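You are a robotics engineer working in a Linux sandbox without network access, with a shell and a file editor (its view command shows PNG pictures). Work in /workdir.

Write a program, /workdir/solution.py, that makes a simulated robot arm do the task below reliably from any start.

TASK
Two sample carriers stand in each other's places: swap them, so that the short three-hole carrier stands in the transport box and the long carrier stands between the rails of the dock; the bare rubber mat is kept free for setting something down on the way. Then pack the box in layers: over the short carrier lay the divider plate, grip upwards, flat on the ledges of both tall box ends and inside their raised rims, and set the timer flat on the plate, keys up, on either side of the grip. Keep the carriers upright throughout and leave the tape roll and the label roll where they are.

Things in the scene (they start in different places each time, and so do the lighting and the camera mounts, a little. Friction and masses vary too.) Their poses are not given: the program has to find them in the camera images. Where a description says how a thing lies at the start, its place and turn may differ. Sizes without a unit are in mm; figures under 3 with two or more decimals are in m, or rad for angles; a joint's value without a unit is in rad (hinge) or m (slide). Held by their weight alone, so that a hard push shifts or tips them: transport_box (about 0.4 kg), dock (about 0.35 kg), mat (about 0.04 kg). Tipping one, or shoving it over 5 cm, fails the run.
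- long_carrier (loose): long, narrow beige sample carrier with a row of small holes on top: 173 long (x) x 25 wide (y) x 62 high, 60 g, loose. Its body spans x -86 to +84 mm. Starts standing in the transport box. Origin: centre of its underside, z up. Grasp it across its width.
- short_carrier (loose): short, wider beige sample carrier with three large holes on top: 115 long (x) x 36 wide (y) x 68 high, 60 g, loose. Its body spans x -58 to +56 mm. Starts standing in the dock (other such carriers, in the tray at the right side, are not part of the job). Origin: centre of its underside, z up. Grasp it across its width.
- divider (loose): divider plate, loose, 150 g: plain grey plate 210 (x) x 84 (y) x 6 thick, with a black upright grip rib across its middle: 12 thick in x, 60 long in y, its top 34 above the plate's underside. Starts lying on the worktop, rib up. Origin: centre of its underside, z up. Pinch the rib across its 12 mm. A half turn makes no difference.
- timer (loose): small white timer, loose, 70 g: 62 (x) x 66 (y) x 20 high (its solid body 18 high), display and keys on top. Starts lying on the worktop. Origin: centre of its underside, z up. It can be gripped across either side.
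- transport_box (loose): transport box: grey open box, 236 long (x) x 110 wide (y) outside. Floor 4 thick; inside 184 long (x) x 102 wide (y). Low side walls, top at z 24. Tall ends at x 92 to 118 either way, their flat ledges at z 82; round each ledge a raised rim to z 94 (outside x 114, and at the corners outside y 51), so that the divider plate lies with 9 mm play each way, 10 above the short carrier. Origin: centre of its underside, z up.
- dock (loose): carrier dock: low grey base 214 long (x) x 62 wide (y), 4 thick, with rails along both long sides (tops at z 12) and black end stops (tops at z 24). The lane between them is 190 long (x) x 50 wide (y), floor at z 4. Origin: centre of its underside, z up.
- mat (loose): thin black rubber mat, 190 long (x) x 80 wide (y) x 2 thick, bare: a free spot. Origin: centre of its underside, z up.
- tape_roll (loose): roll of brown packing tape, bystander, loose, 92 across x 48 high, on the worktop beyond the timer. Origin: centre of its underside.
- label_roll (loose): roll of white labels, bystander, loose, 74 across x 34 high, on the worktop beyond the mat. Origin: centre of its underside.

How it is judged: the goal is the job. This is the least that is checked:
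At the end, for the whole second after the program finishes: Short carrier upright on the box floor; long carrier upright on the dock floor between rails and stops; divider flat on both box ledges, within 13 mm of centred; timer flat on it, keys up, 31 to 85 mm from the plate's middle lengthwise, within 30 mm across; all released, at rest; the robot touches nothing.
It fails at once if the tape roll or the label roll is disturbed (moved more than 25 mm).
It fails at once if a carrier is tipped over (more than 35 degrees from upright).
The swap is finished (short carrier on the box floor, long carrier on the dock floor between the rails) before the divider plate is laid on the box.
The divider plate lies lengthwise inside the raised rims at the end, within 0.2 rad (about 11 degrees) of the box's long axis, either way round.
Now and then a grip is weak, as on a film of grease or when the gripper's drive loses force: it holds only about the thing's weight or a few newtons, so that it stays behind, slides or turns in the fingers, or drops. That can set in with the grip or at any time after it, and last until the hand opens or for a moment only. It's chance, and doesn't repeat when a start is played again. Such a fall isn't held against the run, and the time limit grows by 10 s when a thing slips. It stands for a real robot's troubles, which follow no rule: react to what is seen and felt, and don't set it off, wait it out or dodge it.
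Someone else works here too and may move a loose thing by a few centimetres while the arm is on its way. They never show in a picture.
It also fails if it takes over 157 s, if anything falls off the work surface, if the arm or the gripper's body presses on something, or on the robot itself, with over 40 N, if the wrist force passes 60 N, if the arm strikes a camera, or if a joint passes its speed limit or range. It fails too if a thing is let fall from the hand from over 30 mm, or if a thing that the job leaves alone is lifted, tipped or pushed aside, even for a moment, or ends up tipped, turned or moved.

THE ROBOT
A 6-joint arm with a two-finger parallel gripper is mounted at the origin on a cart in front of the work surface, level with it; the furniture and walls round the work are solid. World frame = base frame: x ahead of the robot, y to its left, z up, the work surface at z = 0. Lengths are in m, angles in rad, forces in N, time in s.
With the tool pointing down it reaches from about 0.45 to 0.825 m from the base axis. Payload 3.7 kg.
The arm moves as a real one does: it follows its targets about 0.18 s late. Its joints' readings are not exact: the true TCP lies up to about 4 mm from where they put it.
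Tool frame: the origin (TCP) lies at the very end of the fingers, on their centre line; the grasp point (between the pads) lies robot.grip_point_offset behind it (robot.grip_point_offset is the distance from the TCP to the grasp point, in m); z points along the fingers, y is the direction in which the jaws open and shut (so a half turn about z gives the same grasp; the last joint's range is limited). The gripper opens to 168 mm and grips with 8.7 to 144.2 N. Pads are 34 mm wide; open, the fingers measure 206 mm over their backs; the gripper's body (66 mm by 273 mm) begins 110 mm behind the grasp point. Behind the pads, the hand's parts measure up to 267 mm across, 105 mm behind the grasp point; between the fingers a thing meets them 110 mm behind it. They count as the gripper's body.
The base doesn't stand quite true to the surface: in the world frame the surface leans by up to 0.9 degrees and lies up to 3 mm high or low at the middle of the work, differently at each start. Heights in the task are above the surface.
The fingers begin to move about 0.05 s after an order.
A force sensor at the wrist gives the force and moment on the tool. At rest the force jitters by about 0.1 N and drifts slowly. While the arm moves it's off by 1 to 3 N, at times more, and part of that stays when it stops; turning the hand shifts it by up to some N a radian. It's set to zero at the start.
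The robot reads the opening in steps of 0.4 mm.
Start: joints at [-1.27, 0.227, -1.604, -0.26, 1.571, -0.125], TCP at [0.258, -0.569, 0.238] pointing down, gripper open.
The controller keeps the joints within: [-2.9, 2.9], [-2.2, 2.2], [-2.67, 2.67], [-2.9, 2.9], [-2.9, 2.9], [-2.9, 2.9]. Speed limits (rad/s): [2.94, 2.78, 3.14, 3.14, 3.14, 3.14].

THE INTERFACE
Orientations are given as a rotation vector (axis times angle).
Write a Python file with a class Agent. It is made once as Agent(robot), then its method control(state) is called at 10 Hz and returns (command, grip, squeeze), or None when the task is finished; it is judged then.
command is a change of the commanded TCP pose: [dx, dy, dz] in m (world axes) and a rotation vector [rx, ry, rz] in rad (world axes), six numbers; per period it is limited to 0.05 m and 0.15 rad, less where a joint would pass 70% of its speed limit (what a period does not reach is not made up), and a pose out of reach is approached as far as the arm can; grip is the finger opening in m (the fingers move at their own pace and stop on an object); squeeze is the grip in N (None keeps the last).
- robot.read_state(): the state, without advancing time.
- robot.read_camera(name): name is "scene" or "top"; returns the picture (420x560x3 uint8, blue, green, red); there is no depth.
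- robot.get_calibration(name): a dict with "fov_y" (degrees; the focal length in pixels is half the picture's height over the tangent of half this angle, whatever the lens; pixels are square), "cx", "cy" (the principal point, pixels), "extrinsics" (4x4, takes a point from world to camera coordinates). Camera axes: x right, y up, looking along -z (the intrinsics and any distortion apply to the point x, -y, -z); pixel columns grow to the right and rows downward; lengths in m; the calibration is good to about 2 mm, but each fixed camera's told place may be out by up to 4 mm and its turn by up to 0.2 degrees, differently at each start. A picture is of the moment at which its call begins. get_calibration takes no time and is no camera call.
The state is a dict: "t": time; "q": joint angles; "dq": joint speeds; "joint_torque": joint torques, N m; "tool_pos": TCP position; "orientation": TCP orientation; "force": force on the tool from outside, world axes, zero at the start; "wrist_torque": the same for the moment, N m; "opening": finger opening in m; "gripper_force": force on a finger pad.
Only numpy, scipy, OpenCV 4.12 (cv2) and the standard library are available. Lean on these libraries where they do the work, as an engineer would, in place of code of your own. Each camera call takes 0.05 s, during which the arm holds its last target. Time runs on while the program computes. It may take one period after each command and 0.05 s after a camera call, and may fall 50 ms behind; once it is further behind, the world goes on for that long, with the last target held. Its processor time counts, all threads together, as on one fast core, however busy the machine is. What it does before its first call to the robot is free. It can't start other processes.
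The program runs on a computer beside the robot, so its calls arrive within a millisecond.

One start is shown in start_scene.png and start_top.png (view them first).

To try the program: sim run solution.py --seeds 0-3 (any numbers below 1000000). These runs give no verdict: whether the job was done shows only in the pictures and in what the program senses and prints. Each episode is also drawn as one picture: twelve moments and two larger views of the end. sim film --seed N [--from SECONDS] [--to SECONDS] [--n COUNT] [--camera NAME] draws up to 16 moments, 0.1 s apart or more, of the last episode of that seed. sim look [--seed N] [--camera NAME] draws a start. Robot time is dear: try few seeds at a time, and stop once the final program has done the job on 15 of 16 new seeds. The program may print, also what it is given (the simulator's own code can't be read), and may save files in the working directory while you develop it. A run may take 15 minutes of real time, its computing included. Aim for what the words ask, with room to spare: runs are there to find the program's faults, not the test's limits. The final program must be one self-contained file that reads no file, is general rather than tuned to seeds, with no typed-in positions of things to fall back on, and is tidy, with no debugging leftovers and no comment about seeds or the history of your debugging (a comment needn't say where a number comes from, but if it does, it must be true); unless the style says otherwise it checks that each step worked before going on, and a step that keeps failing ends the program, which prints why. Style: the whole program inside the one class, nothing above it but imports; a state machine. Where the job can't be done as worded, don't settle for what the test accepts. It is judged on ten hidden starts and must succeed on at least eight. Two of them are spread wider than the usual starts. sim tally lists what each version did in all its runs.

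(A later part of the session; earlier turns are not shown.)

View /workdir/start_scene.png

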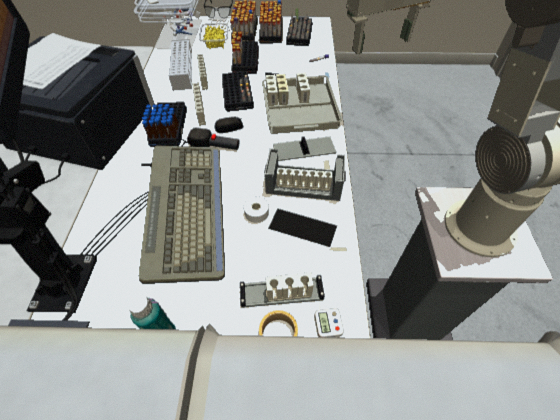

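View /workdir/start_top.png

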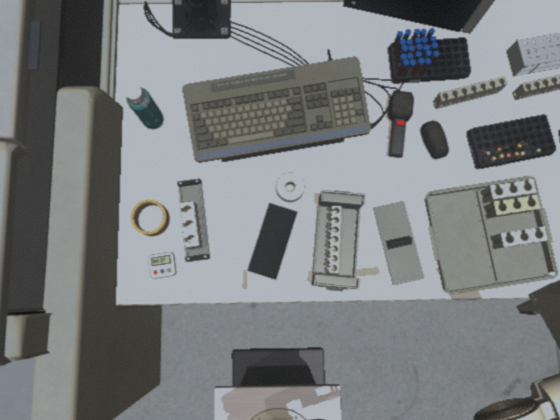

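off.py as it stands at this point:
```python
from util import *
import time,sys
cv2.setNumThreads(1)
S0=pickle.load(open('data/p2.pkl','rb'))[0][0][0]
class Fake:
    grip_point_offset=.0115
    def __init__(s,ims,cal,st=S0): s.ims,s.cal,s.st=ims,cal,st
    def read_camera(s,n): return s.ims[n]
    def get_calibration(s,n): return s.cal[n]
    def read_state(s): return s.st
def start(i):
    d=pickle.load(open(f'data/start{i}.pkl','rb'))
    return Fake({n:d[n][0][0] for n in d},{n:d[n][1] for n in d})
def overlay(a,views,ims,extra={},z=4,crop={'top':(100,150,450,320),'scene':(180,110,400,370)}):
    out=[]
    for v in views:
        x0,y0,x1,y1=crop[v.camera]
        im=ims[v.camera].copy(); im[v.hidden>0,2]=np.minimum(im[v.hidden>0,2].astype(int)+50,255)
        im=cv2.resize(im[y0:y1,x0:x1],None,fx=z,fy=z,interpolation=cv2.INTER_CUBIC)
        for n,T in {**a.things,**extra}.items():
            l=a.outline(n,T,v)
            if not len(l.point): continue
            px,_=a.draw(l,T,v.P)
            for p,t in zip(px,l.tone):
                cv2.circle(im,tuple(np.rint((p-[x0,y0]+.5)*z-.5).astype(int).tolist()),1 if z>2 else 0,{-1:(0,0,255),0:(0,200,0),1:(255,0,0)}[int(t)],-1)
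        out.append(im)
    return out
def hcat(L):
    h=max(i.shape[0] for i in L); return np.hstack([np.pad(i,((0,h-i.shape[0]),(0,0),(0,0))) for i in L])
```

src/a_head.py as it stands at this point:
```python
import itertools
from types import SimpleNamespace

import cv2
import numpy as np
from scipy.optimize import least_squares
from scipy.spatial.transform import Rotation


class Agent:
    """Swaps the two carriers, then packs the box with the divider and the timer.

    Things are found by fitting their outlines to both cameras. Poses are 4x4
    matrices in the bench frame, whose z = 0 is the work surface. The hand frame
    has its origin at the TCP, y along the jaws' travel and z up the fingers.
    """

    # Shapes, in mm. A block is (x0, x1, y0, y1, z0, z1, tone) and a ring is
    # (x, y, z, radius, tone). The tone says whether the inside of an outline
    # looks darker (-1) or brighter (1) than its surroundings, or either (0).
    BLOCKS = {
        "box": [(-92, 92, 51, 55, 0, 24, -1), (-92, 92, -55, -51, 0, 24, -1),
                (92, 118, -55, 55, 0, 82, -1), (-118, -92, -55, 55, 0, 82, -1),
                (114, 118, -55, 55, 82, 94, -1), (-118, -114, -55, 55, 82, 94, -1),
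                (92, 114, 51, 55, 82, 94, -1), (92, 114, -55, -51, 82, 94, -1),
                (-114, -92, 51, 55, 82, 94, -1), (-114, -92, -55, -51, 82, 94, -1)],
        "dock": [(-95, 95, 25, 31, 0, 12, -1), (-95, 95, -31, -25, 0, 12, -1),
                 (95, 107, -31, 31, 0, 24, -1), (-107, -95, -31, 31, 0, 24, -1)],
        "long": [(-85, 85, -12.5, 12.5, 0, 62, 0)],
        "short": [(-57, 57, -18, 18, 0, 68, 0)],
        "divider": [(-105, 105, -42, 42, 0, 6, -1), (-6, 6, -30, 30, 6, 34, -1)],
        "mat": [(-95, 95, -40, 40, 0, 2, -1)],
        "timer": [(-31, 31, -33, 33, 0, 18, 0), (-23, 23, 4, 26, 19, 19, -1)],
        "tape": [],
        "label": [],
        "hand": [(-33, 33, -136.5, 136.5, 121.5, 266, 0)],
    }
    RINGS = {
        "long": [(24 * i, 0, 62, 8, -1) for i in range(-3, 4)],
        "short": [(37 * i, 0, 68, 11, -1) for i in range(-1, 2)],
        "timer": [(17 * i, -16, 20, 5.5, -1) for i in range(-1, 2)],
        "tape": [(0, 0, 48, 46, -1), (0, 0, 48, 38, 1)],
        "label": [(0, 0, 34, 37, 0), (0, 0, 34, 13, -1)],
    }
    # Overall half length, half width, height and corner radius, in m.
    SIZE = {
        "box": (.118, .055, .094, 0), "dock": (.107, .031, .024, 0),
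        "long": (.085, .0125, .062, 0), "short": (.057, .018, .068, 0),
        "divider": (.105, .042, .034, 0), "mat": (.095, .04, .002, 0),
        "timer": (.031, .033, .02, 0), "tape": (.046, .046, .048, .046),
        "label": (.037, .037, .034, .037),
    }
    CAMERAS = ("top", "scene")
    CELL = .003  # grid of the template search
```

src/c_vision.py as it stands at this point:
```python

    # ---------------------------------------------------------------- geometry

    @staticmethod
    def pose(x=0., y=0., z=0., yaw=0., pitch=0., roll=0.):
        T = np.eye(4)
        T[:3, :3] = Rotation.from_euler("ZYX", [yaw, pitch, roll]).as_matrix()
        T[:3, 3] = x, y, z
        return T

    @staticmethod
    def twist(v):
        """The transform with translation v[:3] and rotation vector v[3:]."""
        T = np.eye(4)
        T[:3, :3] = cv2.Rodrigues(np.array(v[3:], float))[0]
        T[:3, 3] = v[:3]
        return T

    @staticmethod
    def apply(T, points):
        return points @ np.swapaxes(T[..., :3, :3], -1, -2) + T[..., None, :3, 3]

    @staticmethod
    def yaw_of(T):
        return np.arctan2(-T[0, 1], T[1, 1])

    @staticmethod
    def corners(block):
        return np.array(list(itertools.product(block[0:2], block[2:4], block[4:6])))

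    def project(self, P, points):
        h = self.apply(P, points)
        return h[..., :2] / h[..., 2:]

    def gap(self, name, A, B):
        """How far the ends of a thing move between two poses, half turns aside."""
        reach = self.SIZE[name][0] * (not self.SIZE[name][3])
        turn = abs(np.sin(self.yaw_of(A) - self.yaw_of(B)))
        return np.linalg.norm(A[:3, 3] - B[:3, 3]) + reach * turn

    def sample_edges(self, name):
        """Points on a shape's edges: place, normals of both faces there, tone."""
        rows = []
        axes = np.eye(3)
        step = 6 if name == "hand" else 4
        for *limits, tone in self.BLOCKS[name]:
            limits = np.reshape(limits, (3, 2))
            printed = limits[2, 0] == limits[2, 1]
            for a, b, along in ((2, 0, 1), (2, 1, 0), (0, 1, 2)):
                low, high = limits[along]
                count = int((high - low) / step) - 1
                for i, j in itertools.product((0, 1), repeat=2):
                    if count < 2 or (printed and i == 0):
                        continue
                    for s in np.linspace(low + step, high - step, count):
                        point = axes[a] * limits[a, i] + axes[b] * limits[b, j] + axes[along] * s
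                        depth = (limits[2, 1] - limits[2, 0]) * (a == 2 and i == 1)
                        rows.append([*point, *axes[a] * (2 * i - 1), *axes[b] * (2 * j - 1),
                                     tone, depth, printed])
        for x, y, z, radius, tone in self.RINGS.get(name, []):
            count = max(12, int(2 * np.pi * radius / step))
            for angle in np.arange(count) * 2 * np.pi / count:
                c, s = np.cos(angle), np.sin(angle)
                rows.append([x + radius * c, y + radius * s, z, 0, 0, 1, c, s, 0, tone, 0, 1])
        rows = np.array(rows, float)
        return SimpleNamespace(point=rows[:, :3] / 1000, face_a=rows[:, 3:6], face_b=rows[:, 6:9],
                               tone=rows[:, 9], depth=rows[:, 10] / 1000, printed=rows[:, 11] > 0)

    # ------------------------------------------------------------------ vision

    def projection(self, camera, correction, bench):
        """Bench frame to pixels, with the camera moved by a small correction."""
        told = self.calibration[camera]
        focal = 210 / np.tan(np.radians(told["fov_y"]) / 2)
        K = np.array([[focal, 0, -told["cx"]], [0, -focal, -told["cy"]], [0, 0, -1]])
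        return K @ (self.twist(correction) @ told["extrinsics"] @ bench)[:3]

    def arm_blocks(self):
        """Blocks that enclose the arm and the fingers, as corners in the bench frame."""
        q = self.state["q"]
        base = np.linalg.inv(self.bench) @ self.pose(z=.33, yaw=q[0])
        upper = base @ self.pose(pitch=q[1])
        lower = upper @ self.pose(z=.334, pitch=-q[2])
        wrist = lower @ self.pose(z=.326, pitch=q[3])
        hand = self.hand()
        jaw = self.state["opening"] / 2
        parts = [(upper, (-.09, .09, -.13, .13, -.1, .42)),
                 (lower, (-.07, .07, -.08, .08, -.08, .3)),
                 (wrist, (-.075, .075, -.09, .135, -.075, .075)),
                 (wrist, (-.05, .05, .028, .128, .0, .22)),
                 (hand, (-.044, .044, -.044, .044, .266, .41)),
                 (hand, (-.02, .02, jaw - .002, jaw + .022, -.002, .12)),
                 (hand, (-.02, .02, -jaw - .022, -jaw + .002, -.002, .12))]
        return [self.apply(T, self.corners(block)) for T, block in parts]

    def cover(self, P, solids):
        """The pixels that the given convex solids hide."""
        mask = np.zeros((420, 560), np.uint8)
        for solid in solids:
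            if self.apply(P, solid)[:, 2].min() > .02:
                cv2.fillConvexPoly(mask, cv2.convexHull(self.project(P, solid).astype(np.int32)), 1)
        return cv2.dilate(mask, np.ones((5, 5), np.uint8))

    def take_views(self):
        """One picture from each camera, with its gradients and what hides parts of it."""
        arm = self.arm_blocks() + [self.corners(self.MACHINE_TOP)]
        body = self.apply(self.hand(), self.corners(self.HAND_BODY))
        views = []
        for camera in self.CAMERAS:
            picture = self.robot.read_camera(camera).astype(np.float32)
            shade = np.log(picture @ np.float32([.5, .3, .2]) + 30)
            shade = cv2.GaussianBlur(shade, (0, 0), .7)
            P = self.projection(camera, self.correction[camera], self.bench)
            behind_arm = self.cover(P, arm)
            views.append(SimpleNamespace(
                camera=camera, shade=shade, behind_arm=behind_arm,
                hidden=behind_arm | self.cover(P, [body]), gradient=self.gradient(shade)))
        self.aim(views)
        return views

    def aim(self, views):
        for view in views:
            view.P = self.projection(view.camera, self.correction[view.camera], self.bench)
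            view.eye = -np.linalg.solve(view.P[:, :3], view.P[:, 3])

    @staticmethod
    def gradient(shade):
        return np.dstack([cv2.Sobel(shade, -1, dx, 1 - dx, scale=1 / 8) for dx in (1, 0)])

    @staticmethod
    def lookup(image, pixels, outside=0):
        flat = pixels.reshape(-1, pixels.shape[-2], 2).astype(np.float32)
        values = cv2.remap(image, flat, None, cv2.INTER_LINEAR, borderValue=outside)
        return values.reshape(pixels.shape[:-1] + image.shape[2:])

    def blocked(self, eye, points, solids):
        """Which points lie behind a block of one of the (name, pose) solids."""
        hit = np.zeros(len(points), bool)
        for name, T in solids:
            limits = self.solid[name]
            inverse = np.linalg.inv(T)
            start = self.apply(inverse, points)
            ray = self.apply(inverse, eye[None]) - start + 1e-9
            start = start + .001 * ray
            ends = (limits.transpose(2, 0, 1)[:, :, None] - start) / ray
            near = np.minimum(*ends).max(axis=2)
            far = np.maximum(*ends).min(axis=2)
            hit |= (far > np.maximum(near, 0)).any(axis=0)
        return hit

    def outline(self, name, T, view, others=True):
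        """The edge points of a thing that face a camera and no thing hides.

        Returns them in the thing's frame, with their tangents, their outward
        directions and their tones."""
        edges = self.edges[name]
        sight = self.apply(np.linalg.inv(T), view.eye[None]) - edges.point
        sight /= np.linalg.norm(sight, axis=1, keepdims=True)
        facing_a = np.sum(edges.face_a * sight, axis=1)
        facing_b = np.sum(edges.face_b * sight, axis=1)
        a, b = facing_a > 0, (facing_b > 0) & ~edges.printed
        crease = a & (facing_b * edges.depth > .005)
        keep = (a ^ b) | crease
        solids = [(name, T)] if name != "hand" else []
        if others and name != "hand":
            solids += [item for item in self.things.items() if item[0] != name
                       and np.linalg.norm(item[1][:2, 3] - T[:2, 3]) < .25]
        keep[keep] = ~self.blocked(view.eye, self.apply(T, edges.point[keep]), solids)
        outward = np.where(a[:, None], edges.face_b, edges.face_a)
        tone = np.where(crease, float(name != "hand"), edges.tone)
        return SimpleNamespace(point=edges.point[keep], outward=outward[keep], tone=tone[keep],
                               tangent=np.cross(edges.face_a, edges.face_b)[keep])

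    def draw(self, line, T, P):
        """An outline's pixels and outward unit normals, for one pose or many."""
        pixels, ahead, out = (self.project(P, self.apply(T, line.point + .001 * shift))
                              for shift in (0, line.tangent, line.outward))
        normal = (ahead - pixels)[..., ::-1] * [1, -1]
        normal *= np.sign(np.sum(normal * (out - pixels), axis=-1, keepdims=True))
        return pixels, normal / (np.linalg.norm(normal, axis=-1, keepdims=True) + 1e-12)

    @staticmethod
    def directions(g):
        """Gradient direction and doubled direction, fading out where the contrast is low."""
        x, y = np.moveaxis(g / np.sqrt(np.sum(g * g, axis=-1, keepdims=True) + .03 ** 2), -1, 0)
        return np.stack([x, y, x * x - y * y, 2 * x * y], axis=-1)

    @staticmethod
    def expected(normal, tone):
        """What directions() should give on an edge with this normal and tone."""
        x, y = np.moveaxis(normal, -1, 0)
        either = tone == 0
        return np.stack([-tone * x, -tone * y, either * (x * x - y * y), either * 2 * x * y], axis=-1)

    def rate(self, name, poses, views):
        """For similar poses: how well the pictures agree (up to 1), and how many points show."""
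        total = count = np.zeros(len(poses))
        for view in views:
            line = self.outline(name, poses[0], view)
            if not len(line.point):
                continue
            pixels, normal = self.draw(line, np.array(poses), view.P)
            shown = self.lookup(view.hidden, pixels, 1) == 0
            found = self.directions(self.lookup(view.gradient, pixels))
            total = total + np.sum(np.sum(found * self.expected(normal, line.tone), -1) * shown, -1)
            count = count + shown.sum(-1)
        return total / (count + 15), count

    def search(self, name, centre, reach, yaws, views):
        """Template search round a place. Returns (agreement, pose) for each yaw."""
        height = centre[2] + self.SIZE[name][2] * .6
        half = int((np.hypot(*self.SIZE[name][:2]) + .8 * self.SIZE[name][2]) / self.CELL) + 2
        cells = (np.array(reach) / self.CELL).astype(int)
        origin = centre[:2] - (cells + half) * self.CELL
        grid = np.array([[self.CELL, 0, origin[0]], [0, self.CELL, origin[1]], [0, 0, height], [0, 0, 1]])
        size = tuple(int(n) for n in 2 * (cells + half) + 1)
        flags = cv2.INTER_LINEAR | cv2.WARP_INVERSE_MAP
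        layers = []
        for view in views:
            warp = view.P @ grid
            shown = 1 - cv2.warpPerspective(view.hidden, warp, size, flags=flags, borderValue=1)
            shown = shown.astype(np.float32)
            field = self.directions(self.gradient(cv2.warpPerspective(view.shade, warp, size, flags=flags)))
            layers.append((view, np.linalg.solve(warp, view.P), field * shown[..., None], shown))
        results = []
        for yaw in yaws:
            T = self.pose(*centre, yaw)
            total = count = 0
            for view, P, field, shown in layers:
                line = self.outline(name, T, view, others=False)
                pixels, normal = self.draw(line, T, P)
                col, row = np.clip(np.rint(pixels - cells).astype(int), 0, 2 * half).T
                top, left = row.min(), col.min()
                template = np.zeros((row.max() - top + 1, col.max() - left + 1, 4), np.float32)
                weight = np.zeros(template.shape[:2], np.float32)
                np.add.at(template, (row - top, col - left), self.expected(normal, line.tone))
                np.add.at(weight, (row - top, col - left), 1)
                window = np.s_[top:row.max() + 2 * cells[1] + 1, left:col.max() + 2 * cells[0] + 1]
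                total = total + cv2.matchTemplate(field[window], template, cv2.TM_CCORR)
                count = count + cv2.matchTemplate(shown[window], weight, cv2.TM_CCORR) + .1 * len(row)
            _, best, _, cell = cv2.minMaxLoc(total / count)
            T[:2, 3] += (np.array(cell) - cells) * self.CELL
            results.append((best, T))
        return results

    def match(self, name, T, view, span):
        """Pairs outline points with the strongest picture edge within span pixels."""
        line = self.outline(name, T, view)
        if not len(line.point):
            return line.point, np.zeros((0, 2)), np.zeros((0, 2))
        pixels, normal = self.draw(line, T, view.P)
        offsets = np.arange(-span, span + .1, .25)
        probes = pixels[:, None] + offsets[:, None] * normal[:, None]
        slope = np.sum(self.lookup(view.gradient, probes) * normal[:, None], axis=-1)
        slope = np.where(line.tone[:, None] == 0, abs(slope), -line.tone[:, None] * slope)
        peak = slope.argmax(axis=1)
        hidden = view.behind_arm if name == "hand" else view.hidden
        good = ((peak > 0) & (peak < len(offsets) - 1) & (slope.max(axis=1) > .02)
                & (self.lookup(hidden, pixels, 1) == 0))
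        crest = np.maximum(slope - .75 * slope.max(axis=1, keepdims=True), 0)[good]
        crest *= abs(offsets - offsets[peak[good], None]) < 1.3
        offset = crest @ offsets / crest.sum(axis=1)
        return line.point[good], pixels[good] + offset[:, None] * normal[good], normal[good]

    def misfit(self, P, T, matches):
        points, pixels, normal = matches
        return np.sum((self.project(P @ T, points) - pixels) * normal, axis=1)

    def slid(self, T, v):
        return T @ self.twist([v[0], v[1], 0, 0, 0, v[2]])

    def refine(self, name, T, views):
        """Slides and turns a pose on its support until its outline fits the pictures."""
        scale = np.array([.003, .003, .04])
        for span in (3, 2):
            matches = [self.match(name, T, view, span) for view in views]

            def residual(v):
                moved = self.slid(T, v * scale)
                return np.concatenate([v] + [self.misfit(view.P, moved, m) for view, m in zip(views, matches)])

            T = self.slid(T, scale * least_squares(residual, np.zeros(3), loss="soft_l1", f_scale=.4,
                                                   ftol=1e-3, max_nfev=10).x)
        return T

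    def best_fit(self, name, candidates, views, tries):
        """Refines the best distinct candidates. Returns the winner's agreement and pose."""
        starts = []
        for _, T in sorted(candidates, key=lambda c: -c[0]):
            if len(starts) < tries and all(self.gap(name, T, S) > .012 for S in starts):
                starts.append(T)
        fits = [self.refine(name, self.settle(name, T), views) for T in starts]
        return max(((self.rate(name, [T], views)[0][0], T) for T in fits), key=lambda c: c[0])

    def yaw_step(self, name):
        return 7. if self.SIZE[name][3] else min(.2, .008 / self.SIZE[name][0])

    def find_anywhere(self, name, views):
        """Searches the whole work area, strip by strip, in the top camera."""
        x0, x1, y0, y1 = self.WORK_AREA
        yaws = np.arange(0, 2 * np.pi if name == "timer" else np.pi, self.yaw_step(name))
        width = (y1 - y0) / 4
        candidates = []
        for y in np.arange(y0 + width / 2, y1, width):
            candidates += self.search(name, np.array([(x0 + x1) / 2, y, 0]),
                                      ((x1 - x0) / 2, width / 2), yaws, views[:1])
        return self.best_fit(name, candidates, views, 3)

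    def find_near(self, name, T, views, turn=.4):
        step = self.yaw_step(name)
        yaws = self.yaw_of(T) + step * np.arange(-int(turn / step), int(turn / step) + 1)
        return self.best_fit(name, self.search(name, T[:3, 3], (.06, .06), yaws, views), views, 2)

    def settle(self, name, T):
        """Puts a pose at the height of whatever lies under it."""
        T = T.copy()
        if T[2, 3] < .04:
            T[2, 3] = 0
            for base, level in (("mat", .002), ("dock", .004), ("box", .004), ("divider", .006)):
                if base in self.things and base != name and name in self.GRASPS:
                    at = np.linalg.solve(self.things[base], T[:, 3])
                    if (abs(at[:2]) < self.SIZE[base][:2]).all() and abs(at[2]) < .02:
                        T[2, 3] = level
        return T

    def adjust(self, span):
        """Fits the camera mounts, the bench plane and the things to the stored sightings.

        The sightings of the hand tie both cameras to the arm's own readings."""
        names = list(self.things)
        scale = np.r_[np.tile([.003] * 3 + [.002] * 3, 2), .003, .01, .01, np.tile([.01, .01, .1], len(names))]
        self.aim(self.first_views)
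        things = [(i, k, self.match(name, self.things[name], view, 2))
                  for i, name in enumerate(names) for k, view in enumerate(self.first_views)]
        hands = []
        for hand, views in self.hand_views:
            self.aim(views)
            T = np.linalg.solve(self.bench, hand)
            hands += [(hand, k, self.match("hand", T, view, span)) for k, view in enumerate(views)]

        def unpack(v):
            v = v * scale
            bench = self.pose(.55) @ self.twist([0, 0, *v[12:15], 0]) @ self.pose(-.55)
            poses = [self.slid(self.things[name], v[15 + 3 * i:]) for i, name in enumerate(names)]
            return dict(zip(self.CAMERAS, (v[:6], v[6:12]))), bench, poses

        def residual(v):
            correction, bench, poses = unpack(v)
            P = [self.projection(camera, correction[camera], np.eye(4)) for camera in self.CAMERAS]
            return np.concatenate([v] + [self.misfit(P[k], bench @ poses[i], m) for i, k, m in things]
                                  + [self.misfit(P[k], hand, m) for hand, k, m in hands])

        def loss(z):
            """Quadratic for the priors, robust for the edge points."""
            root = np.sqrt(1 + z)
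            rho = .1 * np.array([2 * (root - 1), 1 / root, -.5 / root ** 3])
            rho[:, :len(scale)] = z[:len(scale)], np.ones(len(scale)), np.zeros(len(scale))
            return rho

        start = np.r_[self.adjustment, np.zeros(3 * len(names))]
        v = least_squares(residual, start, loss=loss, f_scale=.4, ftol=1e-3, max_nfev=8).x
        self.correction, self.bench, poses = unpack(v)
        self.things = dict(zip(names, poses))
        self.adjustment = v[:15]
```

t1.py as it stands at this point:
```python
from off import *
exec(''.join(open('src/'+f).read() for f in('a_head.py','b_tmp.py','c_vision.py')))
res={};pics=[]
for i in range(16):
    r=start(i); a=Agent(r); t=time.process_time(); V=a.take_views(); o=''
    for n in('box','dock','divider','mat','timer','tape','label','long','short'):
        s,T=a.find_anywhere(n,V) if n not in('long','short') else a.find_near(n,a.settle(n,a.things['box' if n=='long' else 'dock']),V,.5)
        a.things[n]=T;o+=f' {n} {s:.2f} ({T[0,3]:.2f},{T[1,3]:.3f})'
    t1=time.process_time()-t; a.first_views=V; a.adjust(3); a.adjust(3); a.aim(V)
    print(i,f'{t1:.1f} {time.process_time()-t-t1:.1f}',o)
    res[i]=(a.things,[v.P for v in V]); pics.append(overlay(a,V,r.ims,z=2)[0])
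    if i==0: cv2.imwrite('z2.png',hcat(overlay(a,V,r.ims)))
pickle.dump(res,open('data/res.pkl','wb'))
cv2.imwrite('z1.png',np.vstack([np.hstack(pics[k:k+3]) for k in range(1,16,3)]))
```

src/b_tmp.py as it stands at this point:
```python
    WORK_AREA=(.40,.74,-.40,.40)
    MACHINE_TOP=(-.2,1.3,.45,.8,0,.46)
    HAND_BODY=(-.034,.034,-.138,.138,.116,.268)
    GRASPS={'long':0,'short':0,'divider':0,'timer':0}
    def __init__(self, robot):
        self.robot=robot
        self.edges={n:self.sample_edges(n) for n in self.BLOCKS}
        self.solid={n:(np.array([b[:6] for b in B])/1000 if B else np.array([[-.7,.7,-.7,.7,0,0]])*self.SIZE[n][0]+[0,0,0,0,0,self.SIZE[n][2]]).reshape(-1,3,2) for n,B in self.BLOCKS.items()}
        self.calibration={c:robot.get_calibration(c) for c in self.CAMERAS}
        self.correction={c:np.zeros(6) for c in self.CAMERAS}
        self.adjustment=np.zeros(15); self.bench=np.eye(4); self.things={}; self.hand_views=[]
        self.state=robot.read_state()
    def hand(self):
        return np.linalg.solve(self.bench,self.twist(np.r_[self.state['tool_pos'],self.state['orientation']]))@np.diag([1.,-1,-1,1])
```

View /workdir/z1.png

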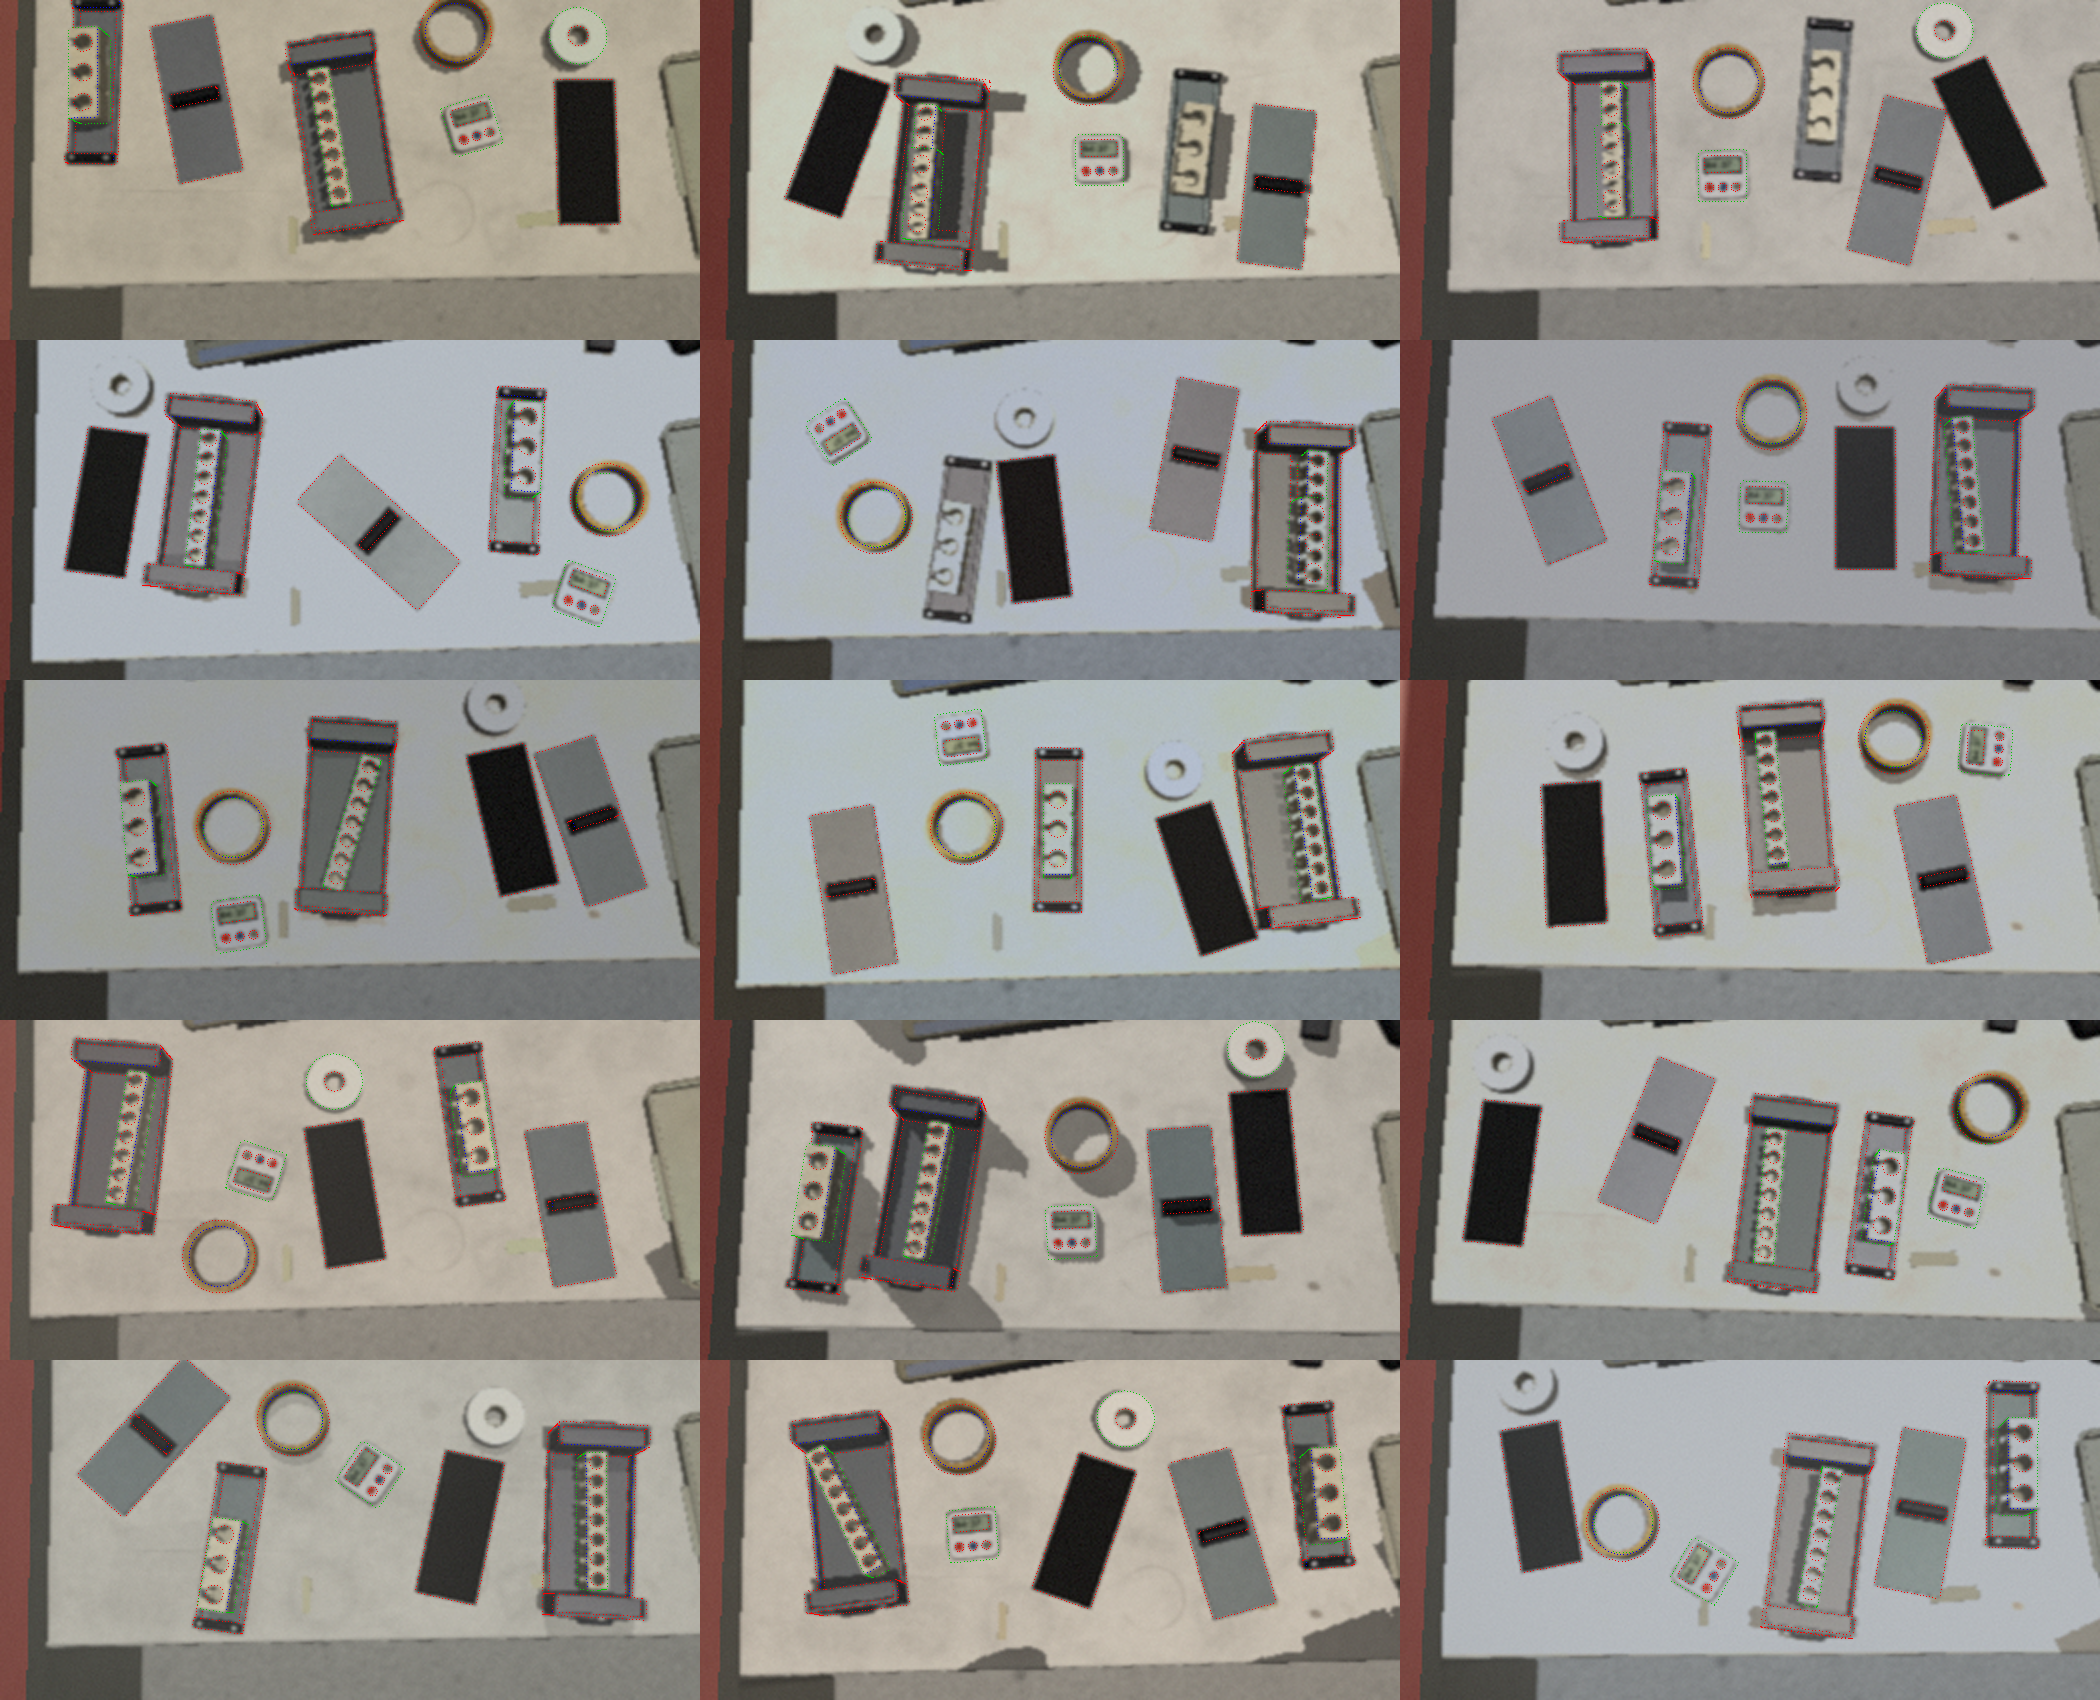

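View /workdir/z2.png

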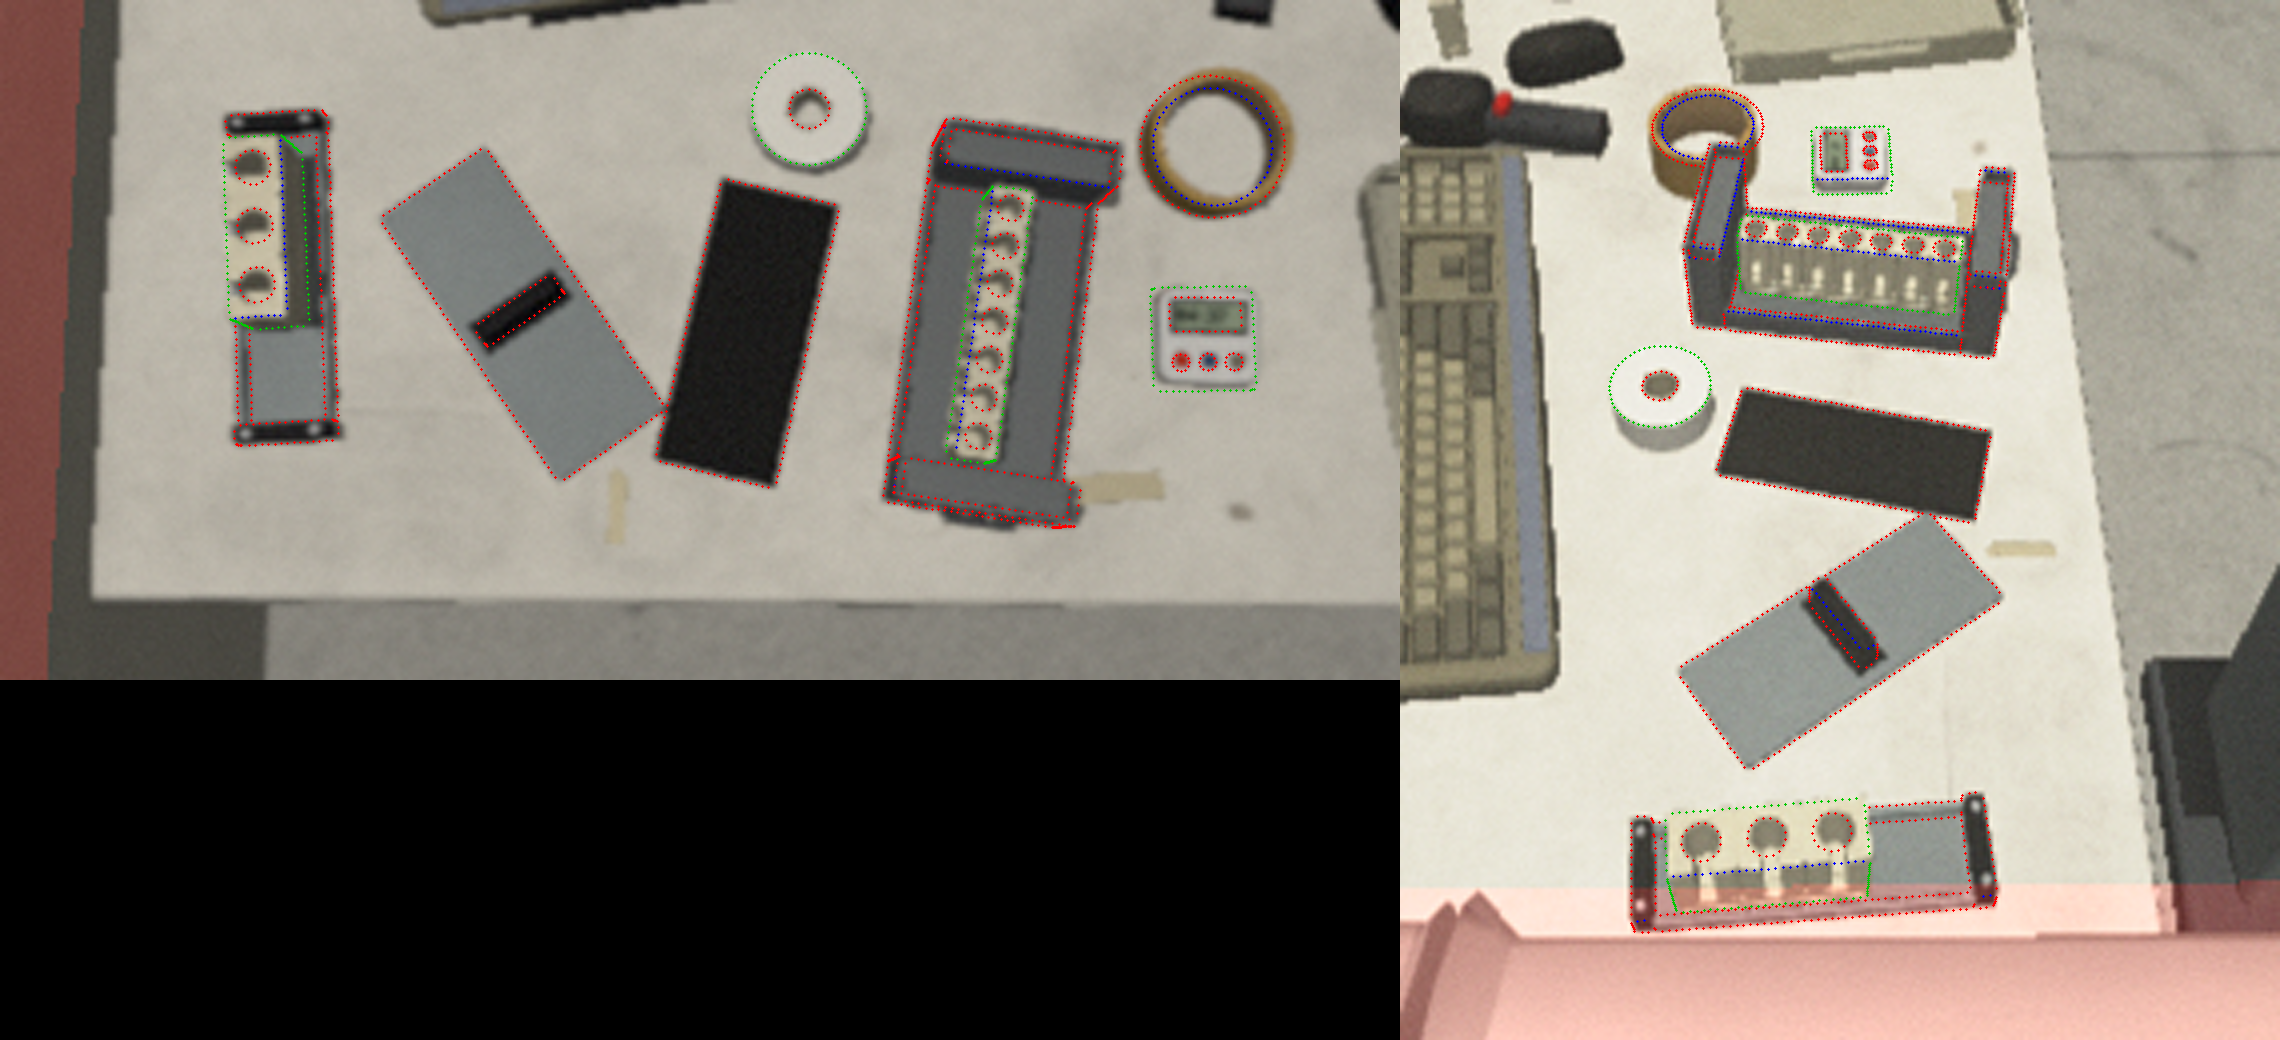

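```bash
cd /workdir; export OMP_NUM_THREADS=1 OPENBLAS_NUM_THREADS=1
python3 - <<'E'
import re
def sub(f,a,b):
    s=open(f).read(); assert a in s,a; open(f,'w').write(s.replace(a,b))
V='src/c_vision.py';H='src/a_head.py'
sub(H,'''[(-95, 95, 25, 31, 0, 12, -1), (-95, 95, -31, -25, 0, 12, -1),
                 (95, 107, -31, 31, 0, 24, -1), (-107, -95, -31, 31, 0, 24, -1)]''','''[(-95, 95, -31, 31, 0, 12, -1),
                 (95, 107, -31, 31, 0, 24, -2), (-107, -95, -31, 31, 0, 24, -2)]''')
sub(H,"(-6, 6, -30, 30, 6, 34, -1)","(-6, 6, -30, 30, 6, 34, -2)")
sub(H,"(-23, 23, 4, 26, 19, 19, -1)","(-23, 23, 4, 26, 19, 19, -2)")
s=open(H).read();a=s.index('    RINGS');b=s.index('    # Overall')
s=s[:a]+'''    RINGS = {
        "long": [(24 * i, 0, 62, 62, 8, -1) for i in range(-3, 4)],
        "short": [(37 * i, 0, 68, 68, 11, -1) for i in range(-1, 2)],
        "timer": [(17 * i, -16, 20, 20, 5.5, -1) for i in range(-1, 2)],
        "tape": [(0, 0, 0, 48, 46, -1), (0, 0, 48, 48, 38, 0)],
        "label": [(0, 0, 0, 34, 37, 0), (0, 0, 34, 34, 12, -2)],
    }
'''+s[b:]
s=s.replace('''    # (x, y, z, radius, tone). The tone says whether the inside of an outline
    # looks darker (-1) or brighter (1) than its surroundings, or either (0).''','''    # (x, y, z0, z1, radius, tone); with no height it is a mark on a top face.
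    # The tone says whether the inside of an outline looks darker than its
    # surroundings (-1, or -2 to count it twice) or may look either way (0).''')
open(H,'w').write(s)
s=open(V).read();a=s.index('        for x, y, z, radius, tone');b=s.index('        return SimpleNamespace(point=rows')
s=s[:a]+'''        for x, y, z0, z1, radius, tone in self.RINGS.get(name, []):
            count = max(12, int(2 * np.pi * radius / step))
            for angle in np.arange(count) * 2 * np.pi / count:
                c, s = np.cos(angle), np.sin(angle)
                rim = x + radius * c, y + radius * s
                rows.append([*rim, z1, 0, 0, 1, c, s, 0, tone, z1 - z0, z0 == z1])
                if z0 < z1:
                    rows.append([*rim, z0, 0, 0, -1, c, s, 0, tone, 0, False])
        rows = np.array(rows + [row for row in rows if row[9] == -2], float)
'''+s[b:]
open(V,'w').write(s)
sub(V,"tone=rows[:, 9], depth=rows[:, 10] / 1000, printed","tone=np.sign(rows[:, 9]), depth=rows[:, 10] / 1000,\n                               printed")
sub(V,'''            shade = np.log(picture @ np.float32([.5, .3, .2]) + 30)
            shade = cv2.GaussianBlur(shade, (0, 0), .7)
''','''            shade = cv2.GaussianBlur(picture @ np.float32([.5, .3, .2]), (0, 0), .6)
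''')
sub(V,'''        return np.dstack([cv2.Sobel(shade, -1, dx, 1 - dx, scale=1 / 8) for dx in (1, 0)])''','''        """The brightness gradient as a share of the local brightness."""
        level = cv2.blur(shade, (11, 11)) + 30
        return np.dstack([cv2.Sobel(shade, -1, dx, 1 - dx, scale=1 / 8) / level for dx in (1, 0)])''')
sub(V,'''            layers.append((view, np.linalg.solve(warp, view.P), field * shown[..., None], shown))''','''            P = np.linalg.solve(warp, view.P)
            field *= shown[..., None]
            for solid in taken:
                hull = cv2.convexHull(np.rint(self.project(P, solid)).astype(np.int32))
                cv2.fillConvexPoly(field, hull, (0, 0, 0, 0))
            layers.append((view, P, field, shown))''')
sub(V,"def search(self, name, centre, reach, yaws, views):","def search(self, name, centre, reach, yaws, views, taken=()):")
sub(V,"def find_anywhere(self, name, views):","def find_anywhere(self, name, views, taken=()):")
sub(V,"        candidates = []\n","        taken = [self.apply(self.things[other], self.hull(other, .003)) for other in taken]\n        candidates = []\n")
sub(V,"yaws, views[:1])","yaws, views[:1], taken)")
sub(V,'''    def project(self''','''    def hull(self, name, margin=0.):
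        """Points round a thing's outer sides, at its foot and at its top."""
        x, y, height, radius = self.SIZE[name]
        angles = np.arange(16) * np.pi / 8
        rim = np.c_[np.cos(angles), np.sin(angles)]
        if not radius:
            rim /= abs(rim).max(axis=1, keepdims=True)
        return np.array([(*point, z) for z in (0, height) for point in rim * [x + margin, y + margin]])

    def project(self''')
sub(V,"names = list(self.things)","names = [name for name in self.things if not self.SIZE[name][3]]")
sub(V,"self.things = dict(zip(names, poses))","self.things.update(zip(names, poses))")
sub('t1.py',"('box','dock','divider','mat','timer','tape','label','long','short')","('mat','divider','box','dock','timer','tape','label','long','short')")
sub('t1.py',"a.find_anywhere(n,V)","a.find_anywhere(n,V,list(a.things))")
sub('src/b_tmp.py',"[[-.7,.7,-.7,.7,0,0]]","[[-.6,.6,-.6,.6,0,0]]")
sub('src/b_tmp.py',".45,.8,0,.46",".46,.8,0,.455")
E
python3 t1.py
cat > t2.py <<'E'
from off import *
res=pickle.load(open('data/res.pkl','rb'));rows=[]
for k,c in enumerate(('top','scene')):
  row=[]
  for n,z,w,h in(('long',.062,.1,.03),('short',.068,.1,.03),('timer',.02,.1,.045),('dock',.024,.125,.045),('box',.088,.135,.07)):
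    acc=[]
    for i,(T,P) in res.items():
        if k and T[n][1,3]>.25: continue
        s=1/3000;G=np.array([[s,0,-.135],[0,-s,h],[0,0,z],[0,0,1]])
        acc.append(cv2.warpPerspective(start(i).ims[c],P[k]@T[n]@G,(810,int(6000*h)),flags=cv2.INTER_CUBIC|cv2.WARP_INVERSE_MAP))
    im=np.mean(acc,0).astype('u1')
    for x in range(-130,131,10):
        for y in range(-60,61,10): cv2.circle(im,(405+3*x,int(3000*h)-3*y),1,(0,0,255) if x and y else (255,0,0),-1)
    row.append(im)
  rows.append(np.vstack(row))
cv2.imwrite('z2.png',np.hstack(rows))
E
python3 t2.py
```

View /workdir/z2.png

```text
0 10.2 0.8  mat 0.89 (0.54,-0.004) divider 0.79 (0.55,0.144) box 0.59 (0.53,-0.161) dock 0.59 (0.57,0.300) timer 0.57 (0.53,-0.298) tape 0.71 (0.66,-0.306) label 0.60 (0.68,-0.042) long 0.41 (0.54,-0.156) short 0.44 (0.60,0.305)
1 10.6 0.7  mat 0.93 (0.52,-0.299) divider 0.82 (0.60,0.208) box 0.48 (0.54,0.017) dock 0.66 (0.62,0.338) timer 0.60 (0.56,-0.150) tape 0.80 (0.68,-0.130) label 0.69 (0.67,-0.286) long 0.67 (0.54,0.034) short 0.56 (0.62,0.337)
2 10.8 0.8  mat 0.93 (0.56,0.300) divider 0.72 (0.48,-0.279) box 0.46 (0.51,0.164) dock 0.44 (0.53,-0.168) timer 0.47 (0.52,-0.046) tape 0.61 (0.64,-0.036) label 0.61 (0.70,0.246) long 0.57 (0.51,0.183) short 0.37 (0.53,-0.158)
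3 10.4 0.8  mat 0.93 (0.56,-0.295) divider 0.85 (0.50,-0.173) box 0.62 (0.54,0.198) dock 0.75 (0.60,-0.079) timer 0.53 (0.50,0.054) tape 0.82 (0.63,0.045) label 0.75 (0.69,-0.237) long 0.64 (0.54,0.193) short 0.53 (0.60,-0.075)
4 11.2 0.6  mat 0.92 (0.56,0.322) divider 0.81 (0.51,-0.029) box 0.72 (0.56,0.187) dock 0.55 (0.58,-0.214) timer 0.50 (0.42,-0.290) tape 0.75 (0.54,-0.325) label 0.47 (0.71,0.298) long 0.53 (0.56,0.187) short 0.57 (0.61,-0.218)
5 10.6 0.6  mat 0.88 (0.50,0.036) divider 0.90 (0.59,-0.179) box 0.54 (0.50,-0.306) dock 0.56 (0.49,0.134) timer 0.62 (0.63,0.296) tape 0.85 (0.52,0.242) label 0.55 (0.65,0.045) long 0.47 (0.50,-0.322) short 0.61 (0.47,0.138)
6 10.8 0.7  mat 0.94 (0.53,-0.147) divider 0.88 (0.54,0.273) box 0.66 (0.55,-0.291) dock 0.64 (0.51,0.096) timer 0.65 (0.51,-0.013) tape 0.80 (0.64,-0.022) label 0.52 (0.68,-0.144) long 0.69 (0.54,-0.271) short 0.48 (0.49,0.100)
7 11.0 0.8  mat 0.93 (0.55,-0.216) divider 0.84 (0.54,-0.317) box 0.56 (0.54,-0.002) dock 0.69 (0.54,0.251) timer 0.61 (0.41,0.137) tape 0.78 (0.54,0.143) label 0.61 (0.69,-0.196) long 0.51 (0.54,-0.009) short 0.56 (0.53,0.253)
8 10.8 0.8  mat 0.93 (0.48,-0.196) divider 0.80 (0.48,0.267) box 0.64 (0.54,-0.303) dock 0.73 (0.55,-0.003) timer 0.58 (0.68,0.124) tape 0.82 (0.56,0.118) label 0.58 (0.63,-0.157) long 0.61 (0.54,-0.323) short 0.51 (0.55,-0.002)
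9 10.7 0.8  mat 0.82 (0.51,0.264) divider 0.79 (0.48,-0.222) box 0.60 (0.58,-0.015) dock 0.54 (0.52,0.135) timer 0.54 (0.66,-0.281) tape 0.67 (0.67,-0.158) label 0.43 (0.66,0.262) long 0.45 (0.58,0.004) short 0.39 (0.52,0.138)
10 10.3 0.6  mat 0.94 (0.51,0.004) divider 0.84 (0.49,-0.294) box 0.61 (0.59,0.299) dock 0.73 (0.60,-0.165) timer 0.66 (0.54,0.119) tape 0.80 (0.43,0.166) label 0.68 (0.66,0.014) long 0.57 (0.59,0.279) short 0.57 (0.59,-0.164)
11 9.6 0.6  mat 0.93 (0.58,-0.262) divider 0.85 (0.51,-0.158) box 0.45 (0.53,0.173) dock 0.58 (0.51,0.305) timer 0.61 (0.48,-0.010) tape 0.68 (0.60,-0.022) label 0.73 (0.72,-0.247) long 0.67 (0.53,0.171) short 0.66 (0.52,0.307)
12 10.2 0.7  mat 0.92 (0.53,0.335) divider 0.91 (0.58,0.131) box 0.60 (0.51,-0.038) dock 0.68 (0.52,-0.168) timer 0.62 (0.51,-0.268) tape 0.83 (0.63,-0.309) label 0.45 (0.68,0.339) long 0.54 (0.51,-0.019) short 0.55 (0.51,-0.167)
13 10.3 0.6  mat 0.93 (0.50,-0.120) divider 0.83 (0.63,0.281) box 0.60 (0.50,-0.284) dock 0.58 (0.48,0.178) timer 0.64 (0.57,-0.005) tape 0.81 (0.65,0.094) label 0.73 (0.64,-0.167) long 0.65 (0.51,-0.284) short 0.55 (0.46,0.183)
14 9.6 0.5  mat 0.94 (0.54,-0.024) divider 0.75 (0.53,-0.201) box 0.59 (0.55,0.271) dock 0.59 (0.58,-0.328) timer 0.68 (0.53,0.121) tape 0.83 (0.66,0.137) label 0.65 (0.67,-0.080) long 0.70 (0.56,0.275) short 0.62 (0.57,-0.326)
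15 10.4 0.6  mat 0.93 (0.57,0.296) divider 0.88 (0.54,-0.196) box 0.65 (0.50,-0.062) dock 0.72 (0.60,-0.314) timer 0.61 (0.47,0.082) tape 0.82 (0.53,0.187) label 0.53 (0.71,0.314) long 0.56 (0.50,-0.065) short 0.51 (0.59,-0.312)
```

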